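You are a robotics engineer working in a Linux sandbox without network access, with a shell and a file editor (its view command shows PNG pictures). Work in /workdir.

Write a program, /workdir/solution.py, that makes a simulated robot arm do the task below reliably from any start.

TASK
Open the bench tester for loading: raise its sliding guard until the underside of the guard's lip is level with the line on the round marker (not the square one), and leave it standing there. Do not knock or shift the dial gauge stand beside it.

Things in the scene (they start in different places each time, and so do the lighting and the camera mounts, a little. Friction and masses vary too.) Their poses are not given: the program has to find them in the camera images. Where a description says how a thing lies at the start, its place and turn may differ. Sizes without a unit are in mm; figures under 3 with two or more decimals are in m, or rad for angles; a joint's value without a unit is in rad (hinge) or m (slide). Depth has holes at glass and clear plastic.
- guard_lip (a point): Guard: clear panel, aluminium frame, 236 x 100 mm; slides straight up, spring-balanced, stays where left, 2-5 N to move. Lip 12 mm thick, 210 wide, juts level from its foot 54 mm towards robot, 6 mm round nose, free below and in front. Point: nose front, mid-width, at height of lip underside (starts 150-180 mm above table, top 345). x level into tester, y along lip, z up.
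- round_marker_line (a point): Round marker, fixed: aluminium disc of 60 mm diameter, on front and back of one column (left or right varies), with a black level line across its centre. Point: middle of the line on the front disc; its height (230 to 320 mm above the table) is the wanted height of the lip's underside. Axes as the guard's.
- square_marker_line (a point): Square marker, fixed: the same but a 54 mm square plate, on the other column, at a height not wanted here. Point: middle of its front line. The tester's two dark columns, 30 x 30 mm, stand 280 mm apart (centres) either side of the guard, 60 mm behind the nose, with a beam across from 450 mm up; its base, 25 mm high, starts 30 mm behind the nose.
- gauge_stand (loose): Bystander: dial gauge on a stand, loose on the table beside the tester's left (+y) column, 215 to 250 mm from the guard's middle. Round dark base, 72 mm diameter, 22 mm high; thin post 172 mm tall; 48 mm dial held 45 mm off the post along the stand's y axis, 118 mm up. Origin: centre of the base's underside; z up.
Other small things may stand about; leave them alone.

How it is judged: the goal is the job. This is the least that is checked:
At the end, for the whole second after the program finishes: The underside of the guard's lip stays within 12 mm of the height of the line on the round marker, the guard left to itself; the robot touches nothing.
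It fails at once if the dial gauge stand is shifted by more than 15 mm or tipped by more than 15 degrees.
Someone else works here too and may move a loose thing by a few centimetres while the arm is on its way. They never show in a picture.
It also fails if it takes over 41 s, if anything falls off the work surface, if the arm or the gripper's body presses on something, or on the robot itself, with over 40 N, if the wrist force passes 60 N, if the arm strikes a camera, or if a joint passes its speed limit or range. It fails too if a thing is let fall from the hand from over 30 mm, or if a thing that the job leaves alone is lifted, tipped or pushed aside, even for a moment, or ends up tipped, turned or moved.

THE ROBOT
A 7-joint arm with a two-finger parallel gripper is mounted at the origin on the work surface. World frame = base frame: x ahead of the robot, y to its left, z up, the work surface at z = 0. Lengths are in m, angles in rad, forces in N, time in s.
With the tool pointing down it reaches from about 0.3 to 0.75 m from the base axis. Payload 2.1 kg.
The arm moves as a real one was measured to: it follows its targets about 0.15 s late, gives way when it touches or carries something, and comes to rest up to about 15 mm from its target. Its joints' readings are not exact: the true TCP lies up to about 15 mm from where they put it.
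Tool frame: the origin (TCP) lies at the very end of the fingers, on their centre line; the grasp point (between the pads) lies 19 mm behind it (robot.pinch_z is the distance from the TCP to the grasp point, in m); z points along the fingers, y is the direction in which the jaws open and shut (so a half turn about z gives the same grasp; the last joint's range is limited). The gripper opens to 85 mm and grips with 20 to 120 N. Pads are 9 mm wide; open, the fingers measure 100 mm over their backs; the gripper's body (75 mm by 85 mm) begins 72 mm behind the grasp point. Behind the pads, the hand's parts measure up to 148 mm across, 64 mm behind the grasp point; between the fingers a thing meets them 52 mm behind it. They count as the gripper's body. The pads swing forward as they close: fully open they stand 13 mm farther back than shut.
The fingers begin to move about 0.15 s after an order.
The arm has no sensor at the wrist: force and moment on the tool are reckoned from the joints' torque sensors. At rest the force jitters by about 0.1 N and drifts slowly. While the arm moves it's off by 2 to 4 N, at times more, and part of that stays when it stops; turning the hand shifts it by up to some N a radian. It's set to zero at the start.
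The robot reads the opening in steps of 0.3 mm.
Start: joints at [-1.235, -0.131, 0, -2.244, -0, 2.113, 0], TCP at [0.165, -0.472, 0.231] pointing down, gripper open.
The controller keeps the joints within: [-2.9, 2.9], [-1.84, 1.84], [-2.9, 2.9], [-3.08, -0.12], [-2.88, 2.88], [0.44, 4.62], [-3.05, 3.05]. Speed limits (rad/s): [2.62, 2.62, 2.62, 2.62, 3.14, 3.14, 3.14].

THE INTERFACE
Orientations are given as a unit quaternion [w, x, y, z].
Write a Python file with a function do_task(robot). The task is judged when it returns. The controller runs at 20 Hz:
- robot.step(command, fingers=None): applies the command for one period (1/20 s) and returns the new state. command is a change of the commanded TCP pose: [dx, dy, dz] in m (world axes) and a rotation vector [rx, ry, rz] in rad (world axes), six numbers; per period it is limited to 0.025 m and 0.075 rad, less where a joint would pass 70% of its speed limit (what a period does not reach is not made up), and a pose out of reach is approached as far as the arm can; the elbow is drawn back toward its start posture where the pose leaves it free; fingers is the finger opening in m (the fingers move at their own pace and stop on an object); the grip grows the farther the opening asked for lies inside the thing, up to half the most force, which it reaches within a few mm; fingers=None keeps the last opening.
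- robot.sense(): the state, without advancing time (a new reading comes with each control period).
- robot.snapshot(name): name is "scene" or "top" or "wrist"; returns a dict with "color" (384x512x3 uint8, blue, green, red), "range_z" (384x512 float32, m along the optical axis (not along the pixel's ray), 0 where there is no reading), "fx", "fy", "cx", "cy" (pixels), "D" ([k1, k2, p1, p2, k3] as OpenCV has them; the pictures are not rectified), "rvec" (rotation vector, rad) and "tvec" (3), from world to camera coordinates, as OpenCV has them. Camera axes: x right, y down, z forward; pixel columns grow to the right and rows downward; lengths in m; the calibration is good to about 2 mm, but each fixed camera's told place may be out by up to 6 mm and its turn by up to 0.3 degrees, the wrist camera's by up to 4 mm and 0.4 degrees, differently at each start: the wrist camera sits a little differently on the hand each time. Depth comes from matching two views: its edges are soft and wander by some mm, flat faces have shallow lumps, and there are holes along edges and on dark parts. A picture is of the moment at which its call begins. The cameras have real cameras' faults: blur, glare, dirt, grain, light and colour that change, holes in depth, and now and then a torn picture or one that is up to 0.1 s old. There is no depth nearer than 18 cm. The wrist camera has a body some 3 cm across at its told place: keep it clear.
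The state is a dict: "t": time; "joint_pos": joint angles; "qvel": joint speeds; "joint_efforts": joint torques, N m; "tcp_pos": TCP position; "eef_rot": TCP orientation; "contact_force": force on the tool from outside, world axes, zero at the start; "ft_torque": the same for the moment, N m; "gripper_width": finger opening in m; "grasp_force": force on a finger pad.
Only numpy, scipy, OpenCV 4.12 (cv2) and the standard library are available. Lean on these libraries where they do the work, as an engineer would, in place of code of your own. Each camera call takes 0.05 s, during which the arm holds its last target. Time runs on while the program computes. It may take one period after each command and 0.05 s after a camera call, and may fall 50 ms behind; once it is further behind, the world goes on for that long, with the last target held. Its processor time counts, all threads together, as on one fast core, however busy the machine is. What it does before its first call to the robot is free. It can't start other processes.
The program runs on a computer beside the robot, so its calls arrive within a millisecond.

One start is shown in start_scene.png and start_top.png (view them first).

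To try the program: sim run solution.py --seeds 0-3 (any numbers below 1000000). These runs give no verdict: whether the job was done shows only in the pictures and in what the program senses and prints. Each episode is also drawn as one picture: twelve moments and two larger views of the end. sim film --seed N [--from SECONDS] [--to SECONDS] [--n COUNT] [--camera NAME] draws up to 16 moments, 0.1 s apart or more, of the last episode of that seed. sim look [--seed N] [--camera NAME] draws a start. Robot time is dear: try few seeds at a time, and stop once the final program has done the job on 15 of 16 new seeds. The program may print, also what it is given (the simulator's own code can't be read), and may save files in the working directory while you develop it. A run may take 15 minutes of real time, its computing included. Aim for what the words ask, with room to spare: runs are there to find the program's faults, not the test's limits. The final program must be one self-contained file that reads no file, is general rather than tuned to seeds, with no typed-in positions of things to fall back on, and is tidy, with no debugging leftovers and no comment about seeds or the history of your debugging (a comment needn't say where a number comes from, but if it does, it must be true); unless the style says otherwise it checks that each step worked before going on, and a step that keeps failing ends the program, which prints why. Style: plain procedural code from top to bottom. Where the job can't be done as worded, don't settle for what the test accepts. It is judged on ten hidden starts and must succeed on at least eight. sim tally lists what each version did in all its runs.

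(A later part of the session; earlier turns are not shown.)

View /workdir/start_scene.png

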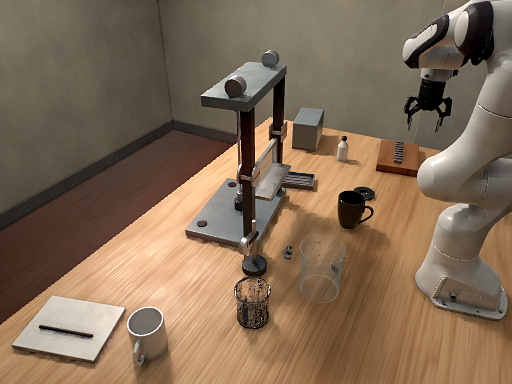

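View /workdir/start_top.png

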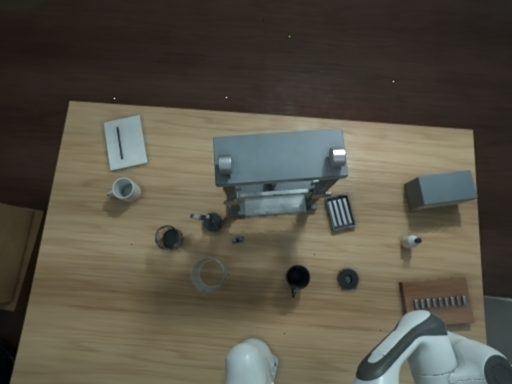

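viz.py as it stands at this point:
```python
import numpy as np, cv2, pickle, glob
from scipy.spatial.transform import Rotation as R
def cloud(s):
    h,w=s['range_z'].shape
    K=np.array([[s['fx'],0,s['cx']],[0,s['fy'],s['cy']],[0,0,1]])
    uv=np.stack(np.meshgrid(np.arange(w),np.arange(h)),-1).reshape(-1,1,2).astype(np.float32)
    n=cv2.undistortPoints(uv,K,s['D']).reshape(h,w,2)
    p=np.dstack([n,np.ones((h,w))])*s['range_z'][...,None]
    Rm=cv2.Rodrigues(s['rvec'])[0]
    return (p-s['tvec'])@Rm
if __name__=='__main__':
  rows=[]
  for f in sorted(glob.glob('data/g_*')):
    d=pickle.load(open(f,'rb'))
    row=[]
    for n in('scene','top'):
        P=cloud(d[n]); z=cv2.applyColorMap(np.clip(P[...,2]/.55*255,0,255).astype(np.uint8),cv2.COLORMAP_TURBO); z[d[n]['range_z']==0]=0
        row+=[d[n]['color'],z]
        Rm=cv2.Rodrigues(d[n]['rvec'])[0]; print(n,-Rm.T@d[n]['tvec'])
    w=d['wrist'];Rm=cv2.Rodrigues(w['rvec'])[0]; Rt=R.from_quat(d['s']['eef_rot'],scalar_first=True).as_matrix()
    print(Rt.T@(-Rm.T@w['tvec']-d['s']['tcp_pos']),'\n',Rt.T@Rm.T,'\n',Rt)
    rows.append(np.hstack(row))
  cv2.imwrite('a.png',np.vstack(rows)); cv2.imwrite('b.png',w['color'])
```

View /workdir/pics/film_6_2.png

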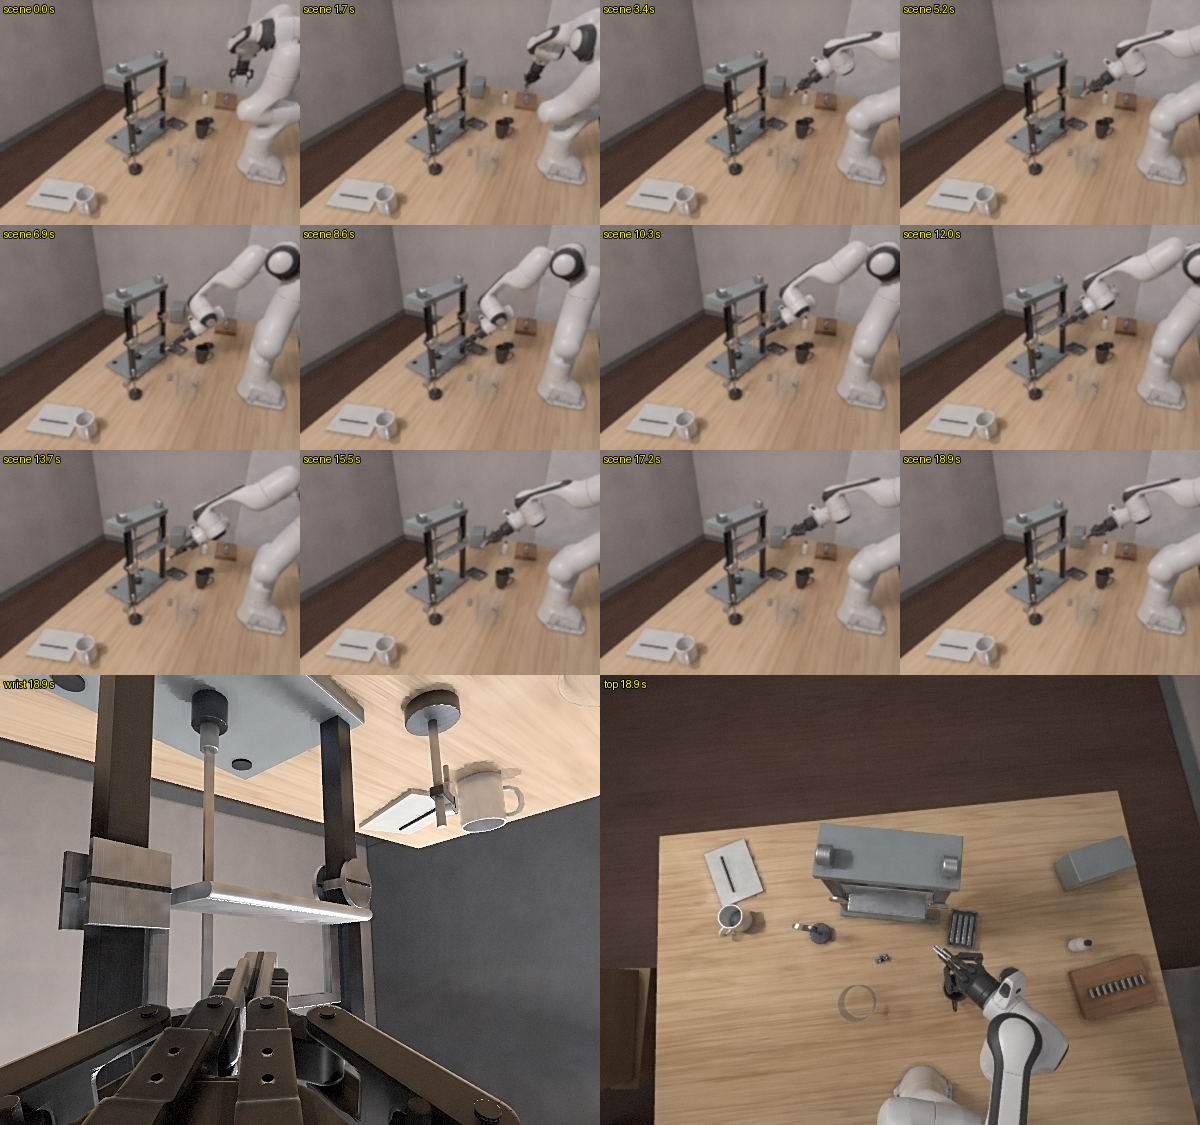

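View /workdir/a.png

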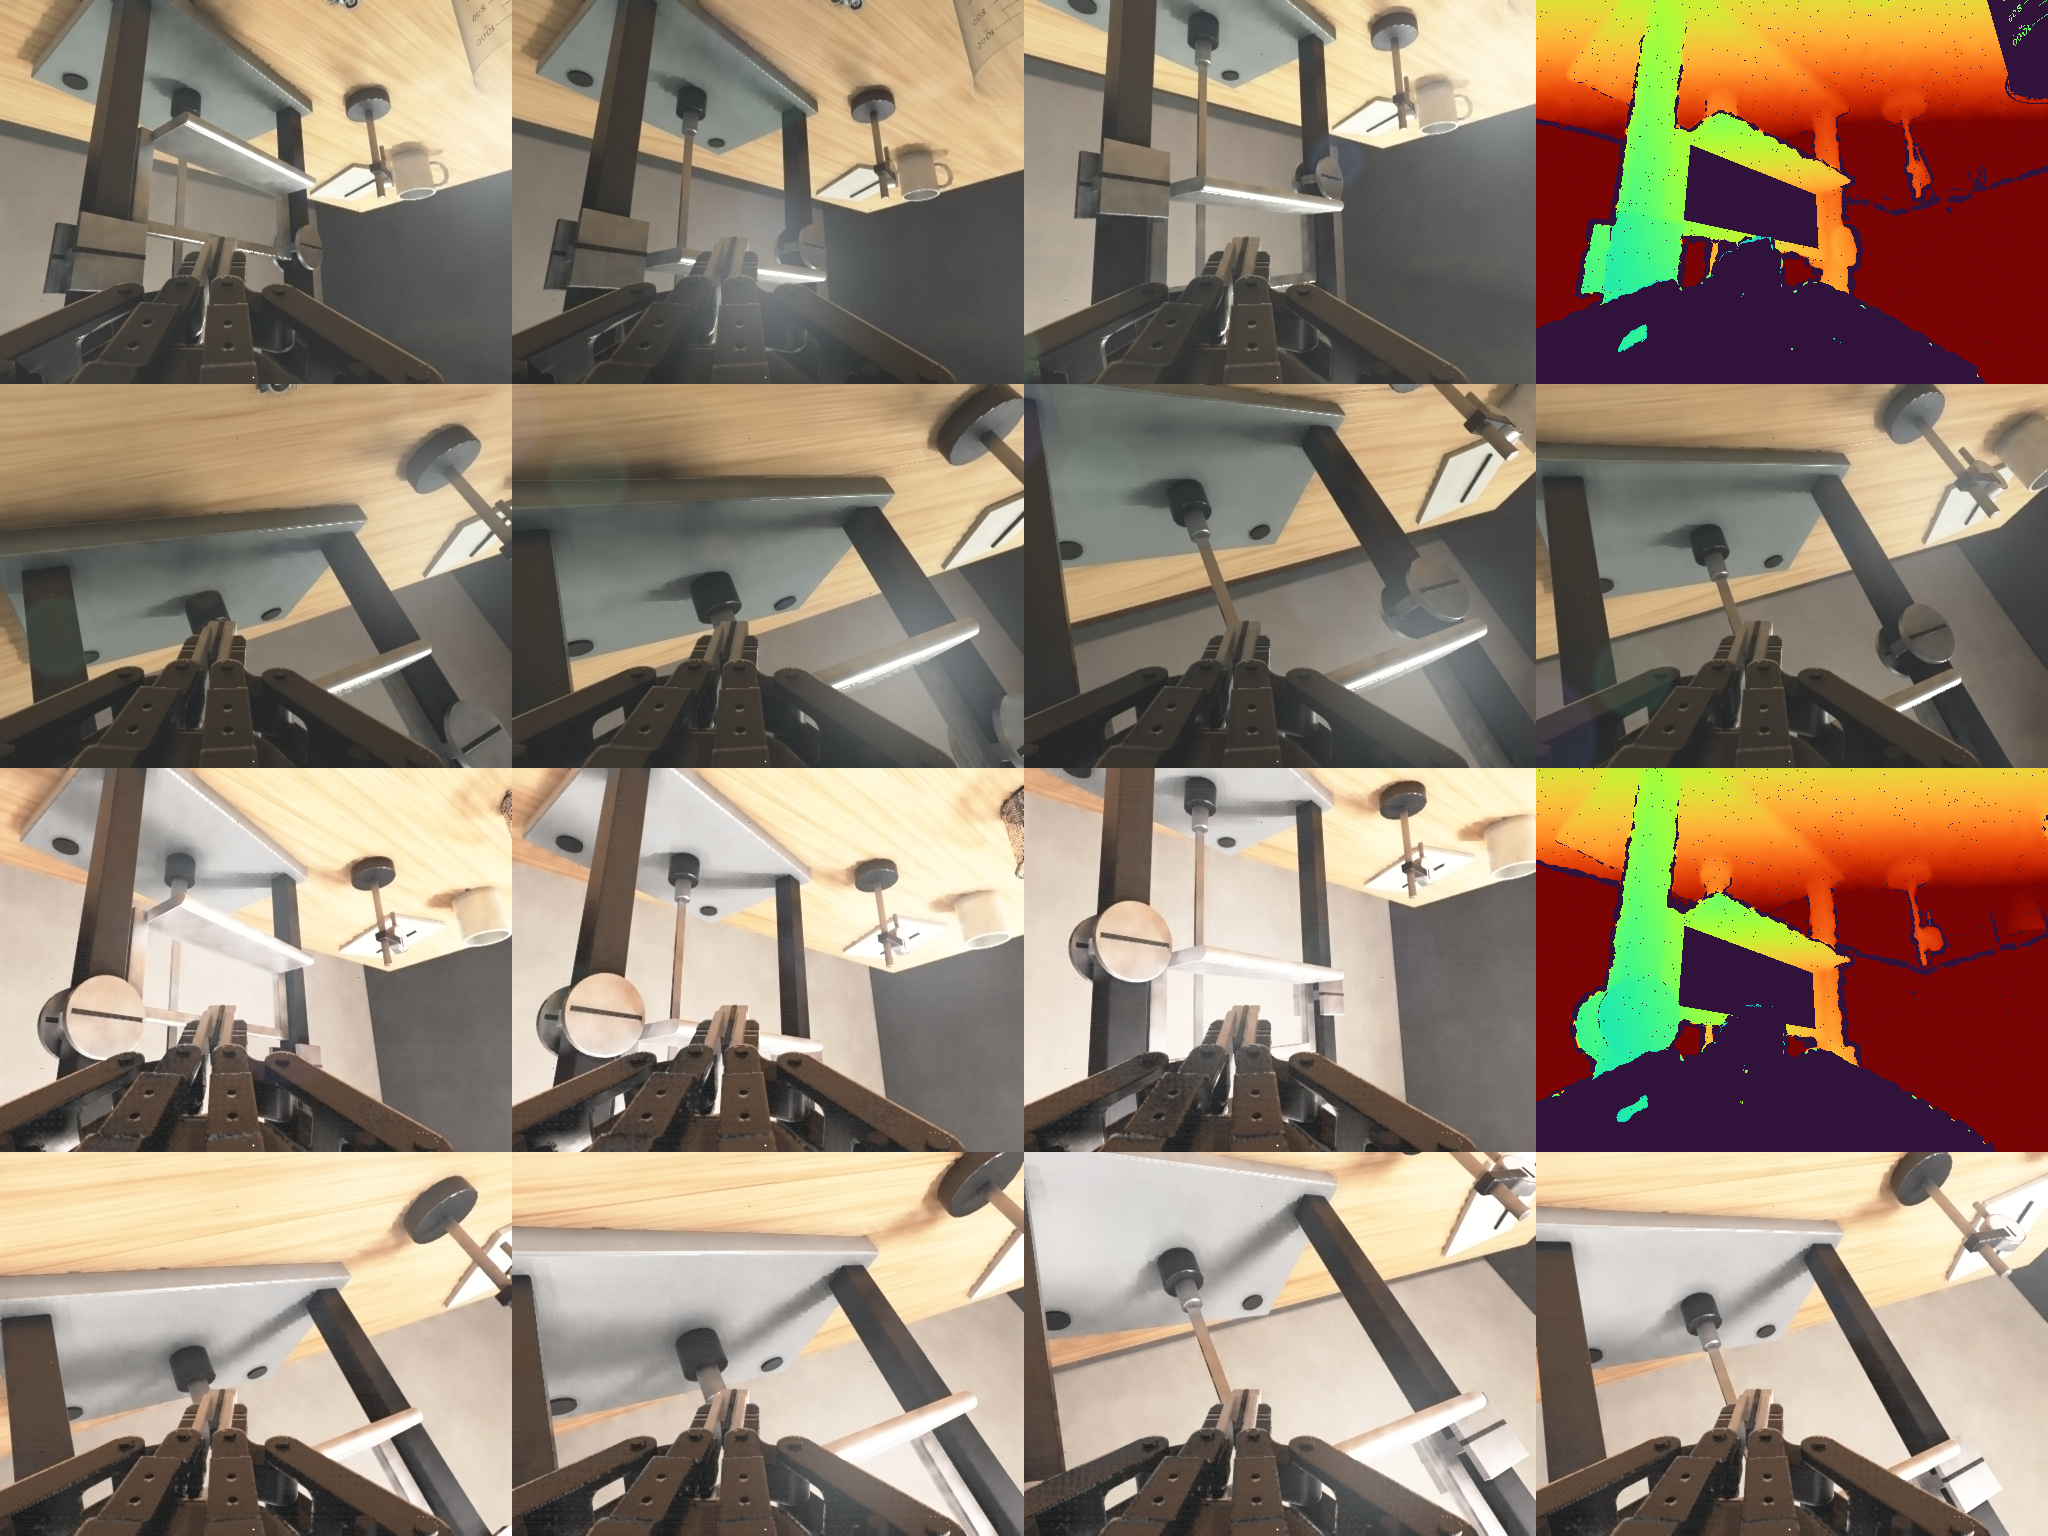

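```bash
cd /workdir; cat > v3.py <<'E'
from viz import *
rows=[]
def rect(s,o,Z,x):
    y,z=np.meshgrid(np.arange(250,-250,-1)/1e3,np.arange(400,100,-1)/1e3)
    P=Z.apply(np.c_[np.full(y.size,x),y.ravel(),z.ravel()])+o
    K=np.array([[s['fx'],0,s['cx']],[0,s['fy'],s['cy']],[0,0,1]])
    uv=cv2.projectPoints(P,s['rvec'],s['tvec'],K,s['D'])[0].reshape(*y.shape,2).astype(np.float32)
    return cv2.remap(s['color'],uv,None,cv2.INTER_LINEAR)
for f in sorted(glob.glob('data/p_*')):
  D=pickle.load(open(f,'rb'));o=D['o'];Z=R.from_euler('z',D['yaw'])
  for k in('look','look3'):
    s=D[k]['wrist'];row=[]
    Q=Z.inv().apply(cloud(s)[s['range_z']>0]-o);C=s['color'][s['range_z']>0]
    m=(abs(Q[:,0]-.04)<.1)&(abs(Q[:,1])<.2)&(Q[:,2]>-.02)&(Q[:,2]<.4);Q=Q[m];C=C[m]
    for ax,W in(((0,2),400),((1,2),800),((0,1),400)):
        im=np.zeros((840,W,3),np.uint8);mm=Q[:,2]>(.1 if ax==(0,1) else -1)
        q=(Q[mm]+[.06,.2,.02])*2000
        im[839-q[:,ax[1]].astype(int),q[:,ax[0]].astype(int)]=np.where(Q[mm,1:2]>.11,[[0,200,255]],np.where(Q[mm,1:2]<-.11,[[255,200,0]],[[255,255,255]]))
        im[39::100]=70;im[:,20::100]=70;row.append(im)
    r=np.zeros((840,500,3),np.uint8);r[:300]=rect(s,o,Z,.04);row.append(r)
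    rows.append(np.hstack(row))
cv2.imwrite('a.png',np.vstack(rows[:2]));cv2.imwrite('b.png',np.vstack(rows[2:]))
np.set_printoptions(precision=1,suppress=True,linewidth=200)
L=D['log'];print(np.c_[L[:,0],L[:,1:4]*1e3,L[:,7:10]*1e3,L[:,10:13]][60:300:3])
E
python3 v3.py
```

View /workdir/a.png

View /workdir/b.png

```text
[[   3.2    5.5   -4.6   -0.7  454.3 -131.3  289.2   -6.1   -3.7   -3.8]
 [   3.4    4.6   -2.9   -1.3  470.7 -117.   292.8   -6.3   -4.1   -3.4]
 [   3.5    2.2    0.2   -0.9  486.  -105.4  294.3   -6.7   -2.7   -3.2]
 [   3.6   -0.2    2.9    1.   499.1  -95.7  294.4   -5.8   -4.1   -4.9]
 [   3.8   -2.1    5.     2.8  509.2  -87.3  294.7   -5.5   -4.8   -4.1]
 [   4.    -2.7    4.7    3.1  515.5  -79.6  296.1   -6.    -4.4   -4.1]
 [   4.1   -2.4    4.     2.3  518.9  -74.6  297.7   -5.6   -3.7   -4.3]
 [   4.2   -2.     3.2    1.6  519.9  -72.2  298.7   -4.5   -4.    -4.2]
 [   4.4   -1.9    1.9    1.   519.8  -71.1  299.    -5.    -4.3   -5.2]
 [   4.5   -1.8    1.2    0.8  519.7  -70.5  299.2   -4.7   -4.4   -4.8]
 [   4.7   -1.8    0.8    0.7  519.7  -70.1  299.3   -5.    -4.3   -4.7]
 [   5.    -0.    -0.    -0.   519.9  -69.9  299.5   -5.2   -4.5   -5. ]
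 [   5.2   -0.1    0.4   -3.4  521.7  -67.   299.1   -6.    -5.9   -2.8]
 [   5.3    2.9   -3.7   -9.6  525.4  -53.2  285.7   -4.3   -4.    -2.8]
 [   5.5    4.7   -7.6   -9.6  534.9  -37.5  258.2   -5.3   -4.2   -1.9]
 [   5.6    6.    -9.8   -5.8  544.7  -21.3  223.1   -5.9   -1.8   -2.2]
 [   5.8    7.9   -9.2   -2.2  556.4   -9.3  191.7   -4.9   -1.6   -1.7]
 [   5.9    4.4   -5.3   -1.6  570.5   -2.1  166.8   -5.2   -2.6   -1.9]
 [   6.    -0.8   -1.2    1.5  581.1    0.8  148.7   -5.2   -0.3   -2.5]
 [   6.2   -5.1    2.     6.2  586.    -0.8  142.    -4.    -0.5   -2.9]
 [   6.3   -7.1    4.2    6.5  587.1   -2.4  142.7   -4.3   -0.1   -3. ]
 [   6.5   -7.3    4.2    5.9  587.3   -1.8  143.6   -4.6   -0.7   -3.1]
 [   6.8    0.     0.     0.   587.2   -0.4  147.1   -4.7   -0.4   -3.8]
 [   7.     0.7    0.2   -0.6  586.8   -0.6  147.4   -4.7   -0.2   -3.7]
 [   7.1    3.4   -0.1   -0.6  587.3   -0.   147.8   -5.4   -0.1   -4.1]
 [   7.2    7.4   -0.8   -3.9  593.6    0.3  153.6   -5.1   -0.7   -4.8]
 [   7.4    7.6   -0.6  -10.   605.8   -0.4  158.6   -5.4   -1.8   -2.8]
 [   7.5    6.1   -0.    -9.7  619.3   -1.   156.7   -4.6   -0.5   -2.2]
 [   7.7    3.6    0.1   -4.4  630.5   -1.   150.7  -14.5    0.1   -2. ]
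 [   7.8    4.5   -0.9    4.1  634.2   -0.   143.1   -6.8   -0.5   -3.4]
 [   8.     2.9   -0.6    8.   636.    -0.7  140.7   -8.2   -0.1   -3.9]
 [   8.2    2.6   -0.5    8.3  636.    -0.6  140.7   -8.9    0.2   -4.4]
 [   8.3    2.6   -0.5    8.3  636.    -0.6  140.7   -9.9    0.2   -4.8]
 [   8.6    0.    -0.     0.   636.1   -0.6  140.8  -11.     0.3   -4.8]
 [   8.8   -0.    -0.     0.1  636.1   -0.6  140.8  -11.4    0.3   -5.1]
 [   8.9    0.    -0.     1.3  636.1   -0.6  140.9  -12.     0.2   -5.7]
 [   9.1   -0.3   -0.1    2.7  636.8   -0.6  143.2  -12.2   -0.8   -7.4]
 [   9.2   -1.2   -0.     2.5  637.8   -0.7  148.4  -11.7   -0.9   -7.4]
 [   9.3   -2.3    0.2    1.   639.2   -1.   155.9   -8.5   -0.5   -7.9]
 [   9.5   -3.6    0.5   -0.7  640.6   -1.3  164.1   -9.8   -0.6   -9. ]
 [   9.7   -4.1    0.7   -0.8  640.8   -1.5  171.2  -12.9   -1.6   -8.4]
 [   9.8   -3.9    0.8    0.   640.9   -1.6  179.   -12.    -1.6   -8.2]
 [   9.9   -3.8    0.7   -0.1  641.    -1.6  188.2  -11.3   -1.8   -7.1]
 [  10.1   -3.7    0.7   -0.9  641.1   -1.5  198.2  -10.3   -0.3   -7. ]
 [  10.2   -3.7    0.6   -1.9  641.2   -1.4  208.    -9.    -1.1   -8.1]
 [  10.4   -3.5    0.4   -2.4  641.3   -1.3  217.1   -7.9   -0.7   -8. ]
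 [  10.6   -3.4    0.4   -2.6  641.4   -1.3  225.2   -7.6   -0.4   -8. ]
 [  10.7   -3.3    0.3   -2.5  641.4   -1.3  232.5   -6.    -0.8   -7.4]
 [  10.8   -2.8   -0.    -2.1  640.8   -0.8  238.4   -6.8   -0.4   -6.7]
 [  11.    -1.6   -0.8   -1.4  639.7   -0.1  243.1   -6.1   -0.2   -8.3]
 [  11.2   -0.5   -1.2   -0.9  638.8    0.2  246.8   -7.1   -0.6   -8.5]
 [  11.3    0.3   -1.4   -0.6  638.1    0.3  249.2   -7.8   -0.6   -8.6]
 [  11.4    0.8   -1.4   -0.3  637.7    0.3  250.2   -7.8   -0.3   -8.8]
 [  11.6    1.    -1.3   -0.2  637.7    0.2  250.2   -7.7   -0.1   -8.6]
 [  11.8    1.    -1.3   -0.2  637.7    0.2  250.2   -7.5   -0.    -8.5]
 [  11.9    1.    -1.3   -0.2  637.7    0.1  250.2   -7.2    0.2   -8.5]
 [  12.2    0.    -0.     0.   637.7    0.1  250.2   -7.4    0.4   -8.2]
 [  12.3   -0.2    0.    -0.1  637.6   -0.2  250.2   -6.7    0.4   -7. ]
 [  12.5   -3.1    1.8   -1.6  636.2   -2.5  250.9   -3.2   -0.6   -3.7]
 [  12.7   -6.2    4.2   -4.8  629.4   -3.6  250.    -2.5   -0.9   -2.3]
 [  12.8   -4.9    3.4   -3.6  616.6   -1.9  244.2   -1.9   -0.2   -2.3]
 [  12.9   -2.3    2.    -1.2  602.8   -0.4  238.1   -2.9   -2.5   -1.8]
 [  13.1   -0.4    1.3   -0.3  591.1    0.5  234.3   -2.7   -1.    -2.1]
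 [  13.2    0.8    0.8   -0.8  582.6    1.4  232.4   -3.8   -1.9   -2.8]
 [  13.4    1.7    0.2   -1.6  578.2    2.   232.    -5.    -2.    -2.3]
 [  13.6    2.2    0.    -2.2  577.7    2.1  232.2   -4.9   -1.5   -2.5]
 [  13.7    2.2    0.1   -2.2  577.7    2.   232.2   -4.8   -1.8   -2.4]
 [  13.8    2.2    0.2   -2.2  577.7    1.9  232.2   -4.7   -1.7   -2.4]
 [  14.2    0.     0.    -0.   577.7    1.7  232.2   -4.9   -1.3   -2.3]
 [  14.3   -0.3    0.5    0.3  577.7   -0.5  232.2   -5.3   -0.3   -2.5]
 [  14.4   -4.5    3.3    4.4  576.8  -11.7  234.8   -4.4   -0.3   -3.6]
 [  14.6   -9.6    7.2    6.4  570.8  -27.5  246.2   -3.4   -1.1   -4.8]
 [  14.8  -10.7   10.3    3.3  557.7  -44.4  264.5   -3.9   -2.2   -4.9]
 [  14.9   -6.8    9.1   -1.6  540.4  -56.3  283.2   -3.7   -3.1   -4.3]
 [  15.1   -1.2    3.9   -4.9  524.9  -62.8  297.1   -4.6   -4.2   -3.2]
 [  15.2    2.7   -1.3   -5.3  515.7  -65.5  303.4   -4.4   -4.5   -3. ]
 [  15.3    4.2   -4.2   -3.3  513.1  -64.9  302.7   -3.6   -4.7   -4. ]
 [  15.5    5.3   -4.8   -1.8  512.5  -64.6  301.6   -4.3   -4.8   -3.8]
 [  15.7    5.4   -4.9   -1.6  512.5  -64.6  301.5   -3.9   -4.7   -3.9]
 [  15.9    0.     0.     0.   512.3  -64.8  299.4   -4.6   -3.5   -3.5]]
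```

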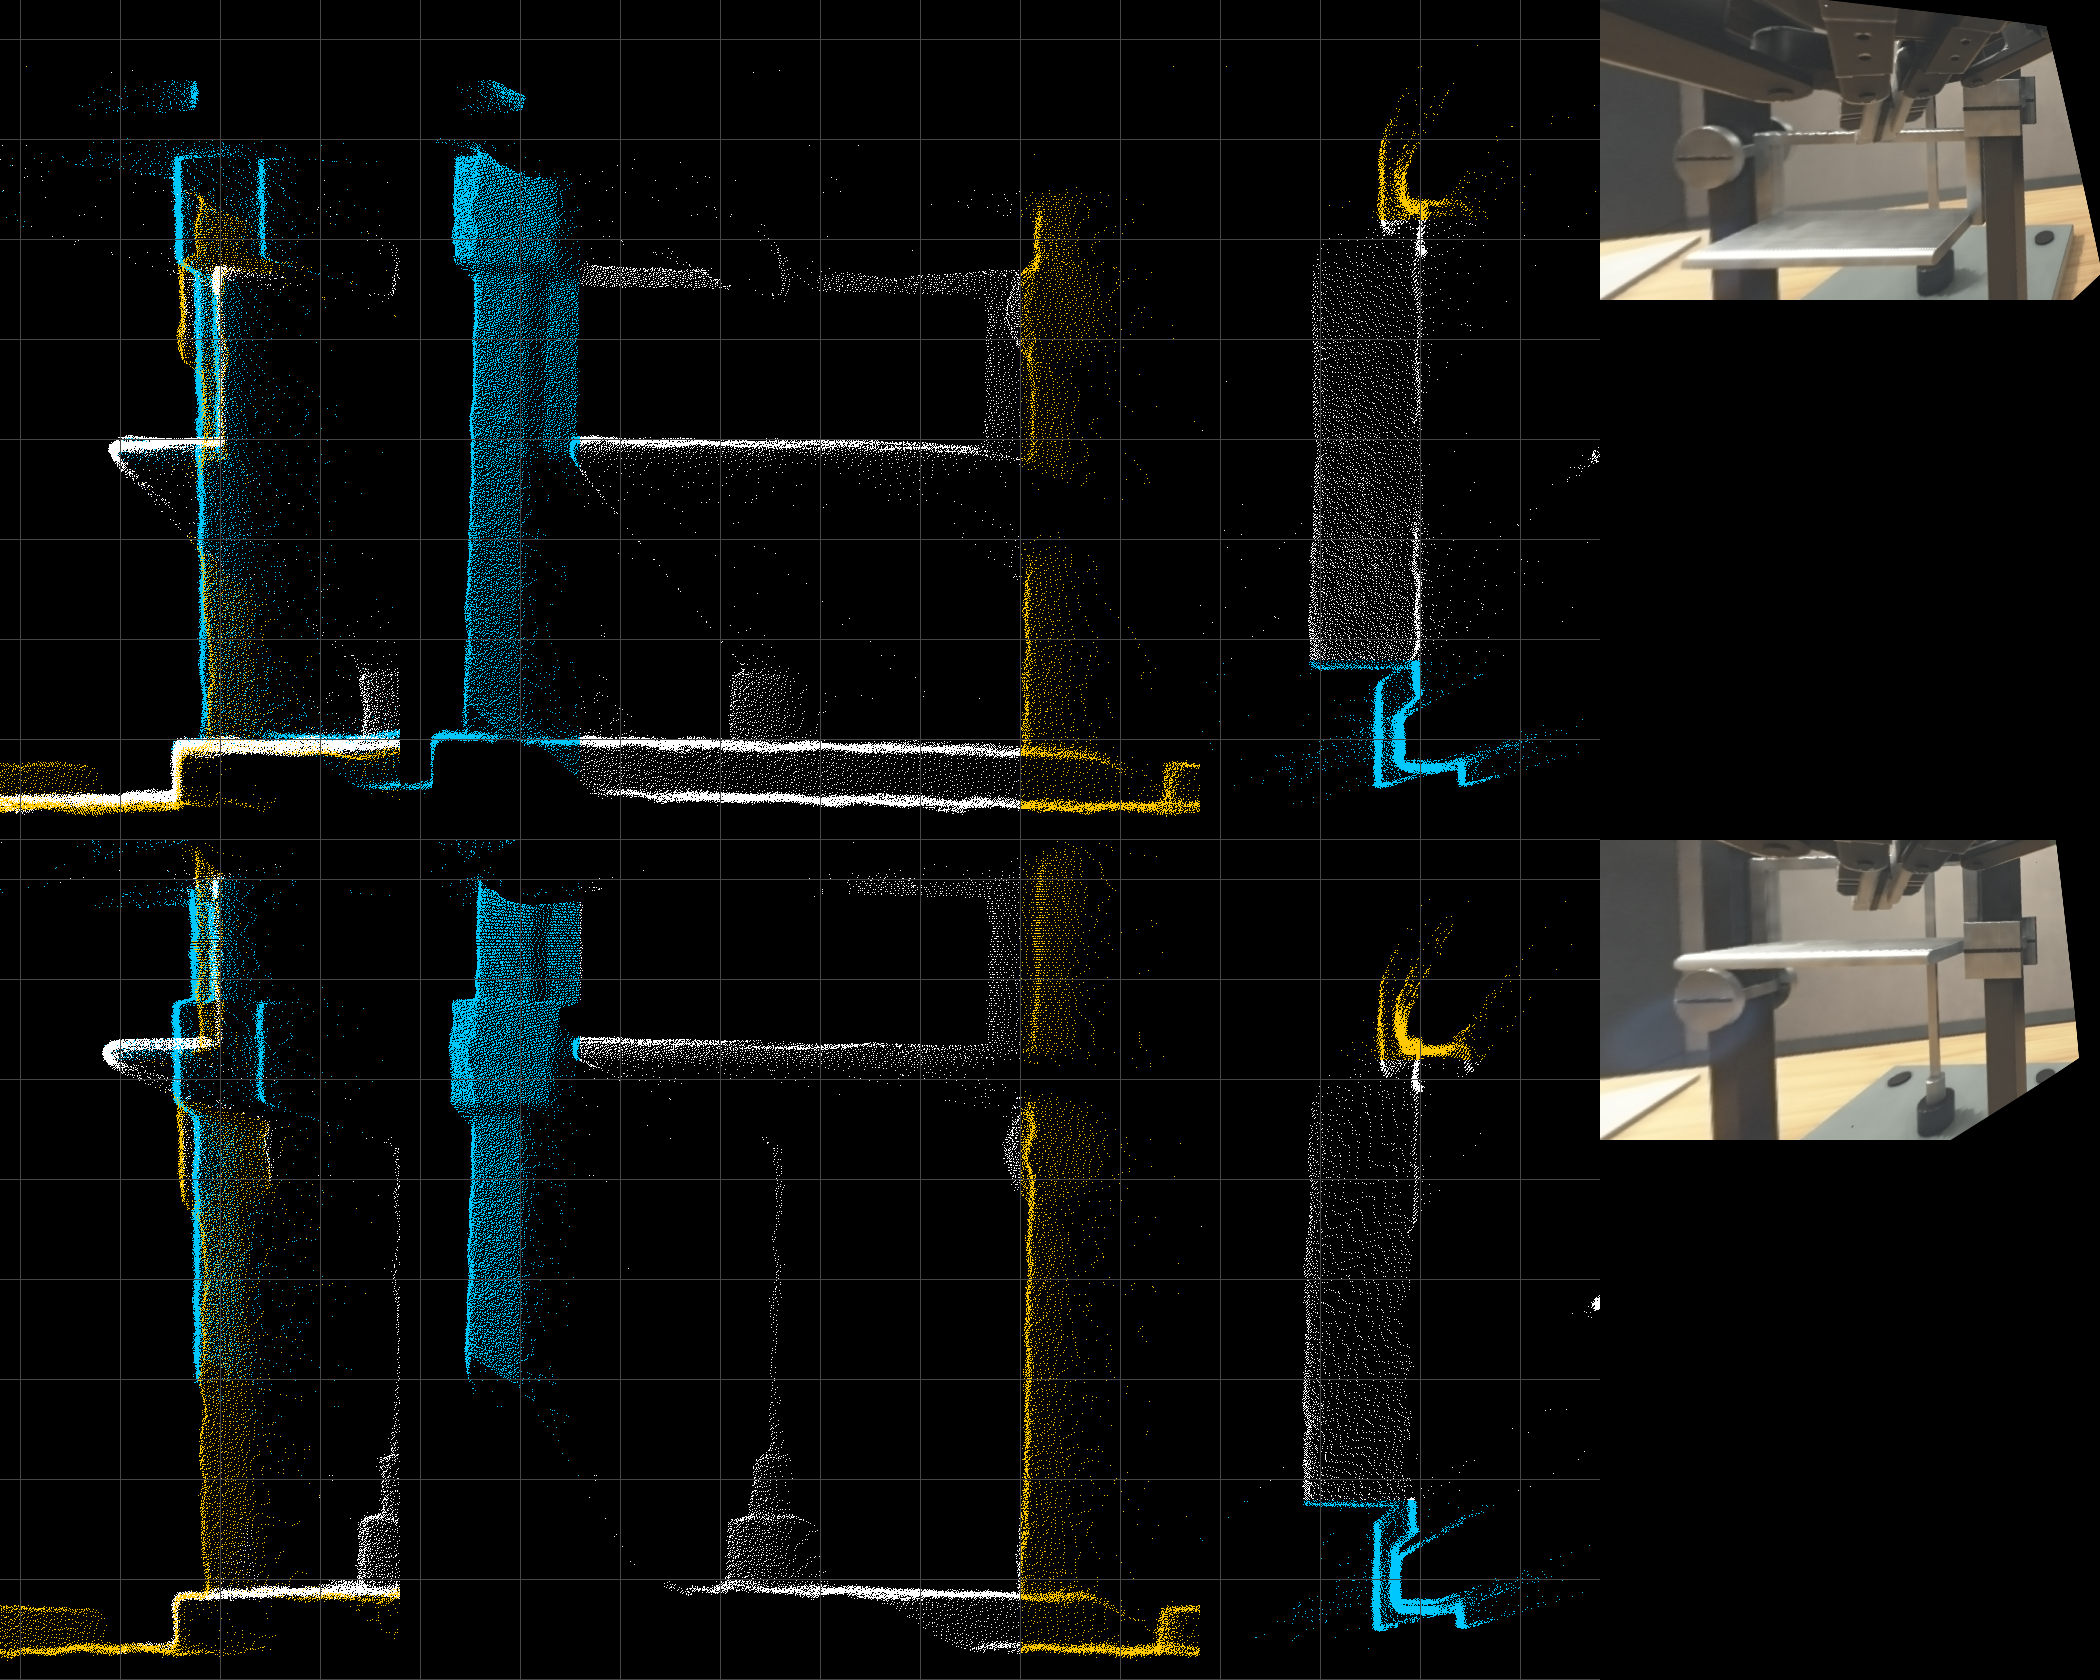

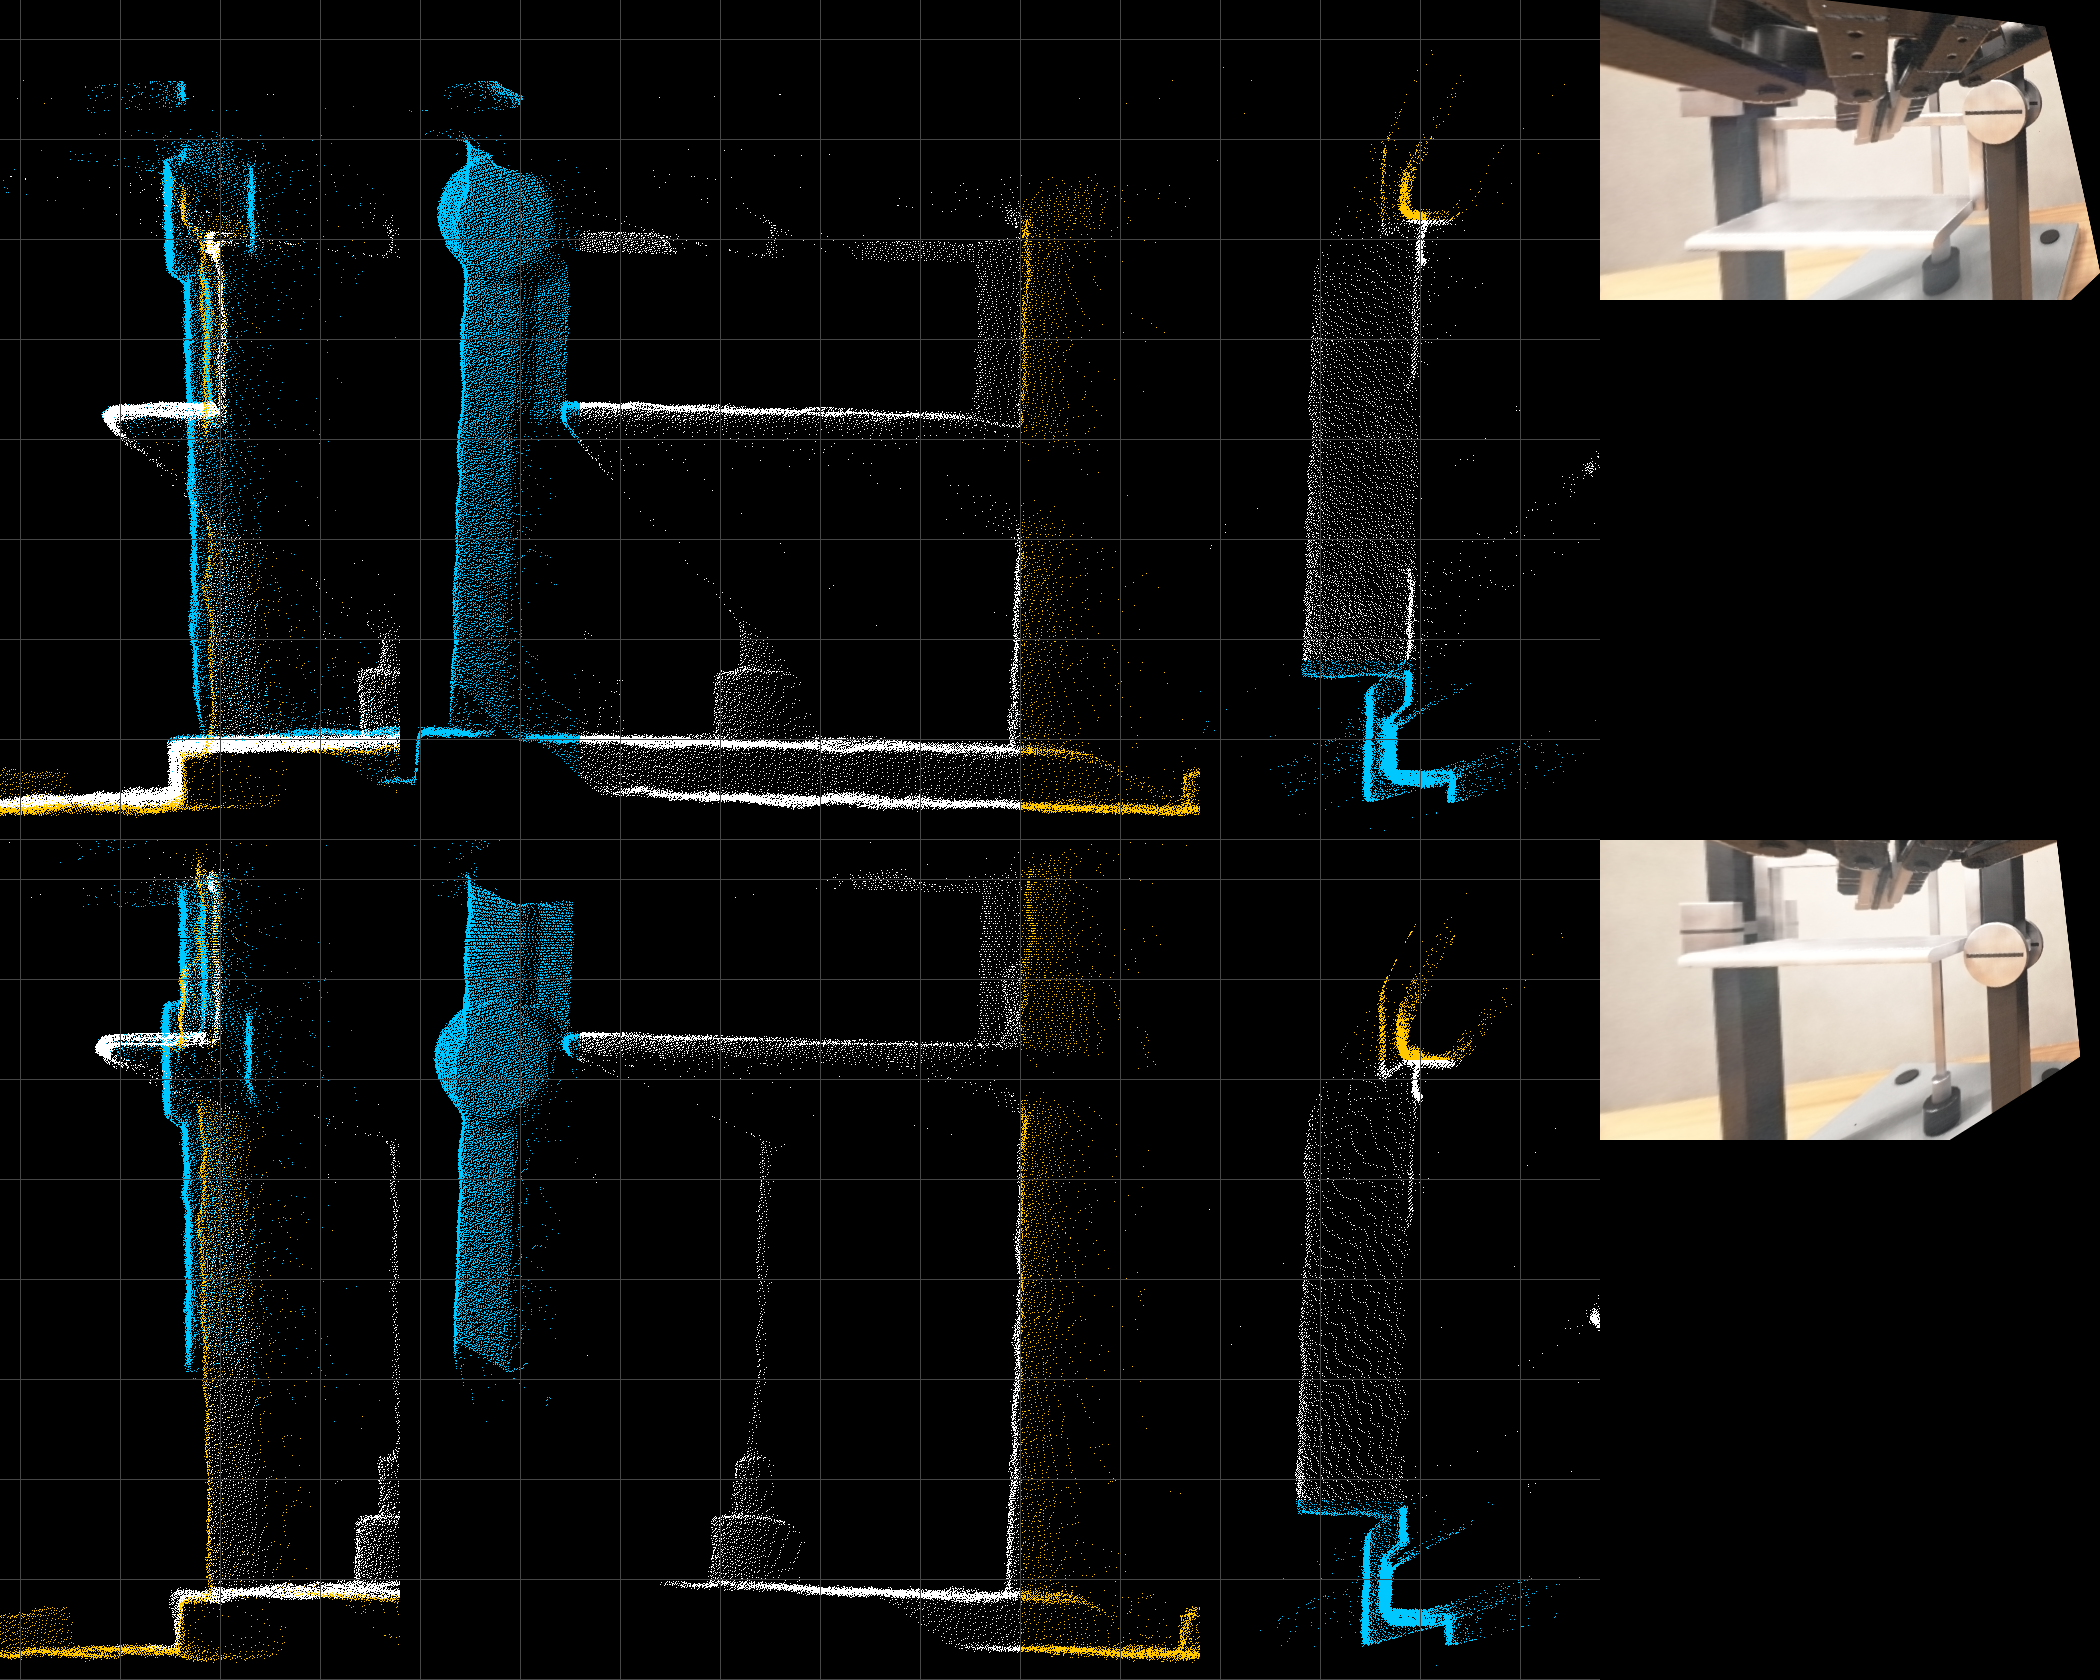

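```bash
cd /workdir; cat > solution.py <<'E'
"""Raise the bench tester's guard until its lip is level with the round marker.

The top camera finds the tester roughly. The wrist camera then fits the tester's
known shape to its depth picture, which gives the lip's height and the markers in
the tester's own frame, free of the errors in the joint readings. The shut fingers
go under the lip and lift it in measured steps; a last look checks the result.

Tester frame: origin on the table below the middle of the lip's nose, x into the
tester, y to the left along the lip, z up. A frame is a pair (origin, rotation).
"""
import cv2
import numpy as np
from scipy.optimize import least_squares
from scipy.spatial.transform import Rotation

# The tester, in its own frame (m).
LIP_THICK, LIP_DEPTH, LIP_HALF_WIDTH = 0.012, 0.054, 0.105
COLUMN_X, COLUMN_Y, COLUMN_HALF = 0.060, 0.140, 0.015
BASE_FRONT, BASE_TOP = 0.030, 0.025
BEAM_MIDDLE_X = 0.102
MARKER_X, DISC_RADIUS, SQUARE_HALF = 0.035, 0.030, 0.027
MARKER_LOWEST, MARKER_HIGHEST = 0.230, 0.320

# The hand. It comes from the right, which keeps it far from the gauge stand and
# leaves the elbow room when the tester stands near the robot.
PUSH_PITCH, PUSH_SLANT = np.radians(45), np.radians(30)
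PUSH_X, PUSH_Y = 0.020, -0.045
LOOK_PITCH, LOOK_RANGE, LOOK_HEIGHT = np.radians(28), 0.19, 0.375
# Fingertip height, relative to the lip's underside, at which it meets the lip.
MEETS_FROM_BELOW, MEETS_FROM_ABOVE = -0.033, 0.015

RATE = 20
LAG_STEPS = 4
FORCE_LIMIT = 25.0
TOLERANCE = 0.005
TIME_LIMIT = 41.0
ATTEMPT_TIME = 14.0


class TaskError(Exception):
    """A step failed and the job cannot go on."""


# ------------------------------------------------------------------ geometry

def to_world(frame, points):
    return frame[0] + frame[1].apply(points)


def to_tester(frame, points):
    return frame[1].apply(points - frame[0], inverse=True)


def intrinsics(shot):
    return np.array([[shot["fx"], 0, shot["cx"]], [0, shot["fy"], shot["cy"]], [0, 0, 1]])


def point_cloud(shot, max_jump, stride=1):
    """World points of a depth picture and their pixels, without the soft edges."""
    depth = shot["range_z"]
    jump = cv2.morphologyEx(depth, cv2.MORPH_GRADIENT, np.ones((3, 3), np.uint8))
    good = (depth > 0) & (jump < max_jump)
    rows, cols = np.array(np.nonzero(good[::stride, ::stride])) * stride
    if len(rows) == 0:
        return np.empty((0, 3)), rows, cols
    pixels = np.c_[cols, rows].astype(np.float32)[:, None]
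    rays = cv2.undistortPoints(pixels, intrinsics(shot), shot["D"])[:, 0]
    in_camera = np.c_[rays, np.ones(len(rays))] * depth[rows, cols, None]
    return (in_camera - shot["tvec"]) @ cv2.Rodrigues(shot["rvec"])[0], rows, cols


def box_distance(*excess):
    """Signed distance to a box, from how far points lie outside it on each axis."""
    excess = np.array(excess)
    return np.linalg.norm(np.maximum(excess, 0), axis=0) + np.minimum(excess.max(axis=0), 0)


def lip_distance(points, lip_height):
    x, y, z = points.T
    radius = LIP_THICK / 2
    profile = np.hypot(x - np.clip(x, radius, LIP_DEPTH), z - lip_height - radius) - radius
    return box_distance(profile, abs(y) - LIP_HALF_WIDTH)


def tester_distance(points, lip_height):
    """Signed distance to the nearest of the table, base, columns and lip."""
    x, y, z = points.T
    columns = box_distance(abs(x - COLUMN_X) - COLUMN_HALF, abs(abs(y) - COLUMN_Y) - COLUMN_HALF)
    base = box_distance(BASE_FRONT - x, z - BASE_TOP)
    return np.min([z, base, columns, lip_distance(points, lip_height)], axis=0)


# ---------------------------------------------------------------- perception

def find_tester(shot):
    """Rough tester frame from its beam in the top picture, or None."""
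    points, rows, cols = point_cloud(shot, max_jump=0.1)
    at_beam_height = (points[:, 2] > 0.44) & (points[:, 2] < 0.50)
    mask = np.zeros(shot["range_z"].shape, np.uint8)
    mask[rows[at_beam_height], cols[at_beam_height]] = 1
    _, labels, stats, _ = cv2.connectedComponentsWithStats(mask)
    for label in 1 + np.flatnonzero(stats[1:, cv2.CC_STAT_AREA] > 1000):
        patch = points[labels[rows, cols] == label]
        middle, size, angle = cv2.minAreaRect(patch[:, :2].astype(np.float32))
        if 0.31 < max(size) < 0.38 and 0.11 < min(size) < 0.18:
            turn = Rotation.from_euler("z", (angle + 45) % 90 - 45, degrees=True)
            return np.r_[middle, 0] - turn.apply([BEAM_MIDDLE_X, 0, 0]), turn
    return None


def fit_tester(shot, frame):
    """Refine the frame on a wrist picture: (frame, lip underside height) or None."""
    points = to_tester(frame, point_cloud(shot, max_jump=0.02, stride=2)[0])
    x, y, z = points.T
    beside = abs(abs(y) - COLUMN_Y) < 0.035
    lip = points[(abs(x - 0.01) < 0.028) & (abs(y) < 0.12) & (z > 0.13) & (z < 0.38)]
    columns = points[beside & (abs(x - COLUMN_X) < 0.04) & (z > 0.05) & (z < 0.43)]
    floor = points[(abs(x - 0.06) < 0.15) & (abs(y) < 0.15) & (z < 0.05)]
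    if min(len(lip), len(columns), len(floor)) < 40:
        return None
    sample = np.vstack([part[::1 + len(part) // 500] for part in (lip, columns, floor)])

    def corrected(fit, cloud):
        return Rotation.from_rotvec(fit[3:6]).apply(cloud - fit[:3], inverse=True)

    def misfit(fit):
        return tester_distance(corrected(fit, sample), fit[6])

    fit = np.r_[np.zeros(6), np.median(lip[:, 2]) - LIP_THICK / 2]
    for scale in (0.006, 0.0015):
        fit = least_squares(misfit, fit, loss="cauchy", f_scale=scale, x_scale="jac",
                            ftol=1e-4, max_nfev=15).x
    on_lip = abs(lip_distance(corrected(fit, lip), fit[6])) < 0.003
    if np.mean(abs(misfit(fit)) < 0.003) < 0.55 or on_lip.sum() < 30:
        return None
    if np.linalg.norm(fit[:3]) > 0.04 or np.linalg.norm(fit[3:6]) > 0.08:
        return None
    return (to_world(frame, fit[:3]), frame[1] * Rotation.from_rotvec(fit[3:6])), fit[6]
E
cat > t1.py <<'E'
from solution import *
import pickle,glob,time
np.set_printoptions(precision=1,suppress=True,linewidth=200)
for f in sorted(glob.glob('data/p_*')):
    D=pickle.load(open(f,'rb'));fr=find_tester(D['start']['top']);print(f,fr[0]*1e3)
    for k in('look','pre','in','up','out','look2','look3'):
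        t=time.process_time();r=fit_tester(D[k]['wrist'],fr);t=time.process_time()-t
        if r is None: print(k,None);continue
        fr=r[0];print(k,'%.2f'%t,fr[0]*1e3,fr[1].as_euler('xyz',degrees=True),'lip %.1f'%(r[1]*1e3),'tip',to_tester(fr,D[k]['s']['tcp_pos'])*1e3)
for f in sorted(glob.glob('data/[gp]_*')):
    D=pickle.load(open(f,'rb'));D=D.get('start',D);fr=find_tester(D['top'])
    P=point_cloud(D['scene'],.05)[0];P=P[(P[:,0]>.2)&(P[:,0]<.43)&(P[:,1]<0)&(P[:,1]>-.3)&(P[:,2]>.04)&(P[:,2]<.2)]
    print(fr[0]*1e3,fr[1].as_euler('xyz',degrees=True)[2],np.percentile(P,[2,50,99],axis=0).T.ravel()*1e3)
E
OMP_NUM_THREADS=1 python3 t1.py
```

```text
data/p_531.pkl [527.8  55.    0. ]
look 0.08 [527.3  41.1   1. ] [ -1.3  -0.9 -12.1] lip 164.3 tip [ -75.8 -139.1  296.7]
pre 0.06 [523.7  47.3   1.1] [ -1.3  -0.4 -11.3] lip 164.1 tip [-26.1 -58.6 127.3]
in 0.04 [524.2  47.    1.7] [ -1.3  -0.4 -11.3] lip 162.4 tip [ 21.7 -46.8 122.7]
up 0.04 [528.4  42.2   4. ] [ -1.4  -0.8 -11.8] lip 286.0 tip [ 21.7 -44.7 245. ]
out 0.04 [527.5  43.4   4.1] [ -1.3  -0.7 -11.8] lip 286.3 tip [-37.7 -56.4 227.7]
look2 0.04 [526.7  40.8   0.8] [ -1.3  -0.9 -12.1] lip 285.7 tip [ -81.1 -136.5  297.4]
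look3 0.03 [525.4  40.1  -1. ] [ -1.4  -0.7 -12.3] lip 286.0 tip [ -75.2 -137.   339.6]
data/p_632.pkl [630.4  52.8   0. ]
look 0.04 [627.3  34.3   1.2] [ -1.6  -1.6 -14.6] lip 180.7 tip [ -69.6 -136.4  296.5]
pre 0.04 [622.2  41.4   2.5] [ -1.8  -0.7 -13.9] lip 180.1 tip [-22.  -53.4 142.9]
in 0.03 [623.1  40.8   3.2] [ -1.9  -0.9 -14. ] lip 180.1 tip [ 24.7 -41.5 135.9]
up 0.04 [626.7  35.7   4.8] [ -1.8  -1.3 -14.2] lip 287.7 tip [ 24.7 -39.6 243.7]
out 0.07 [625.5  37.3   4.5] [ -1.8  -1.1 -14.1] lip 287.9 tip [-33.3 -53.2 226.9]
look2 0.04 [626.7  34.6   1.4] [ -1.5  -1.4 -14.7] lip 288.2 tip [ -78.2 -133.   296.9]
look3 0.04 [624.3  33.   -0.7] [ -1.7  -1.  -14.6] lip 287.9 tip [ -68.7 -135.4  339.1]
[488.  -30.4   0. ] 2.9844791889190674 [ 269.3  301.9  339.5 -170.2  -96.8  -86.4   42.5   79.2  105.3]
[618.7  12.5   0. ] 13.168564796447754 [ 272.2  304.9  344.6 -173.6 -103.7  -88.7   42.7   77.5   93.7]
[628.1  50.8   0. ] -13.666343688964844 [ 260.4  294.5  335.4 -178.8 -115.9  -97.    42.1   78.1   95.8]
[533.1  55.3   0. ] -11.838119506835938 [ 265.1  295.2  336.9 -170.6  -94.7  -84.3   41.    70.3   90.5]
[527.8  55.    0. ] -11.066612243652342 [ 263.5  301.5  335.9 -173.4  -98.3  -83.5   41.3   71.1   91.8]
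[630.4  52.8   0. ] -13.952850341796875 [ 263.6  289.8  334.1 -186.3 -116.5  -97.8   42.4   79.4   95.2]
```

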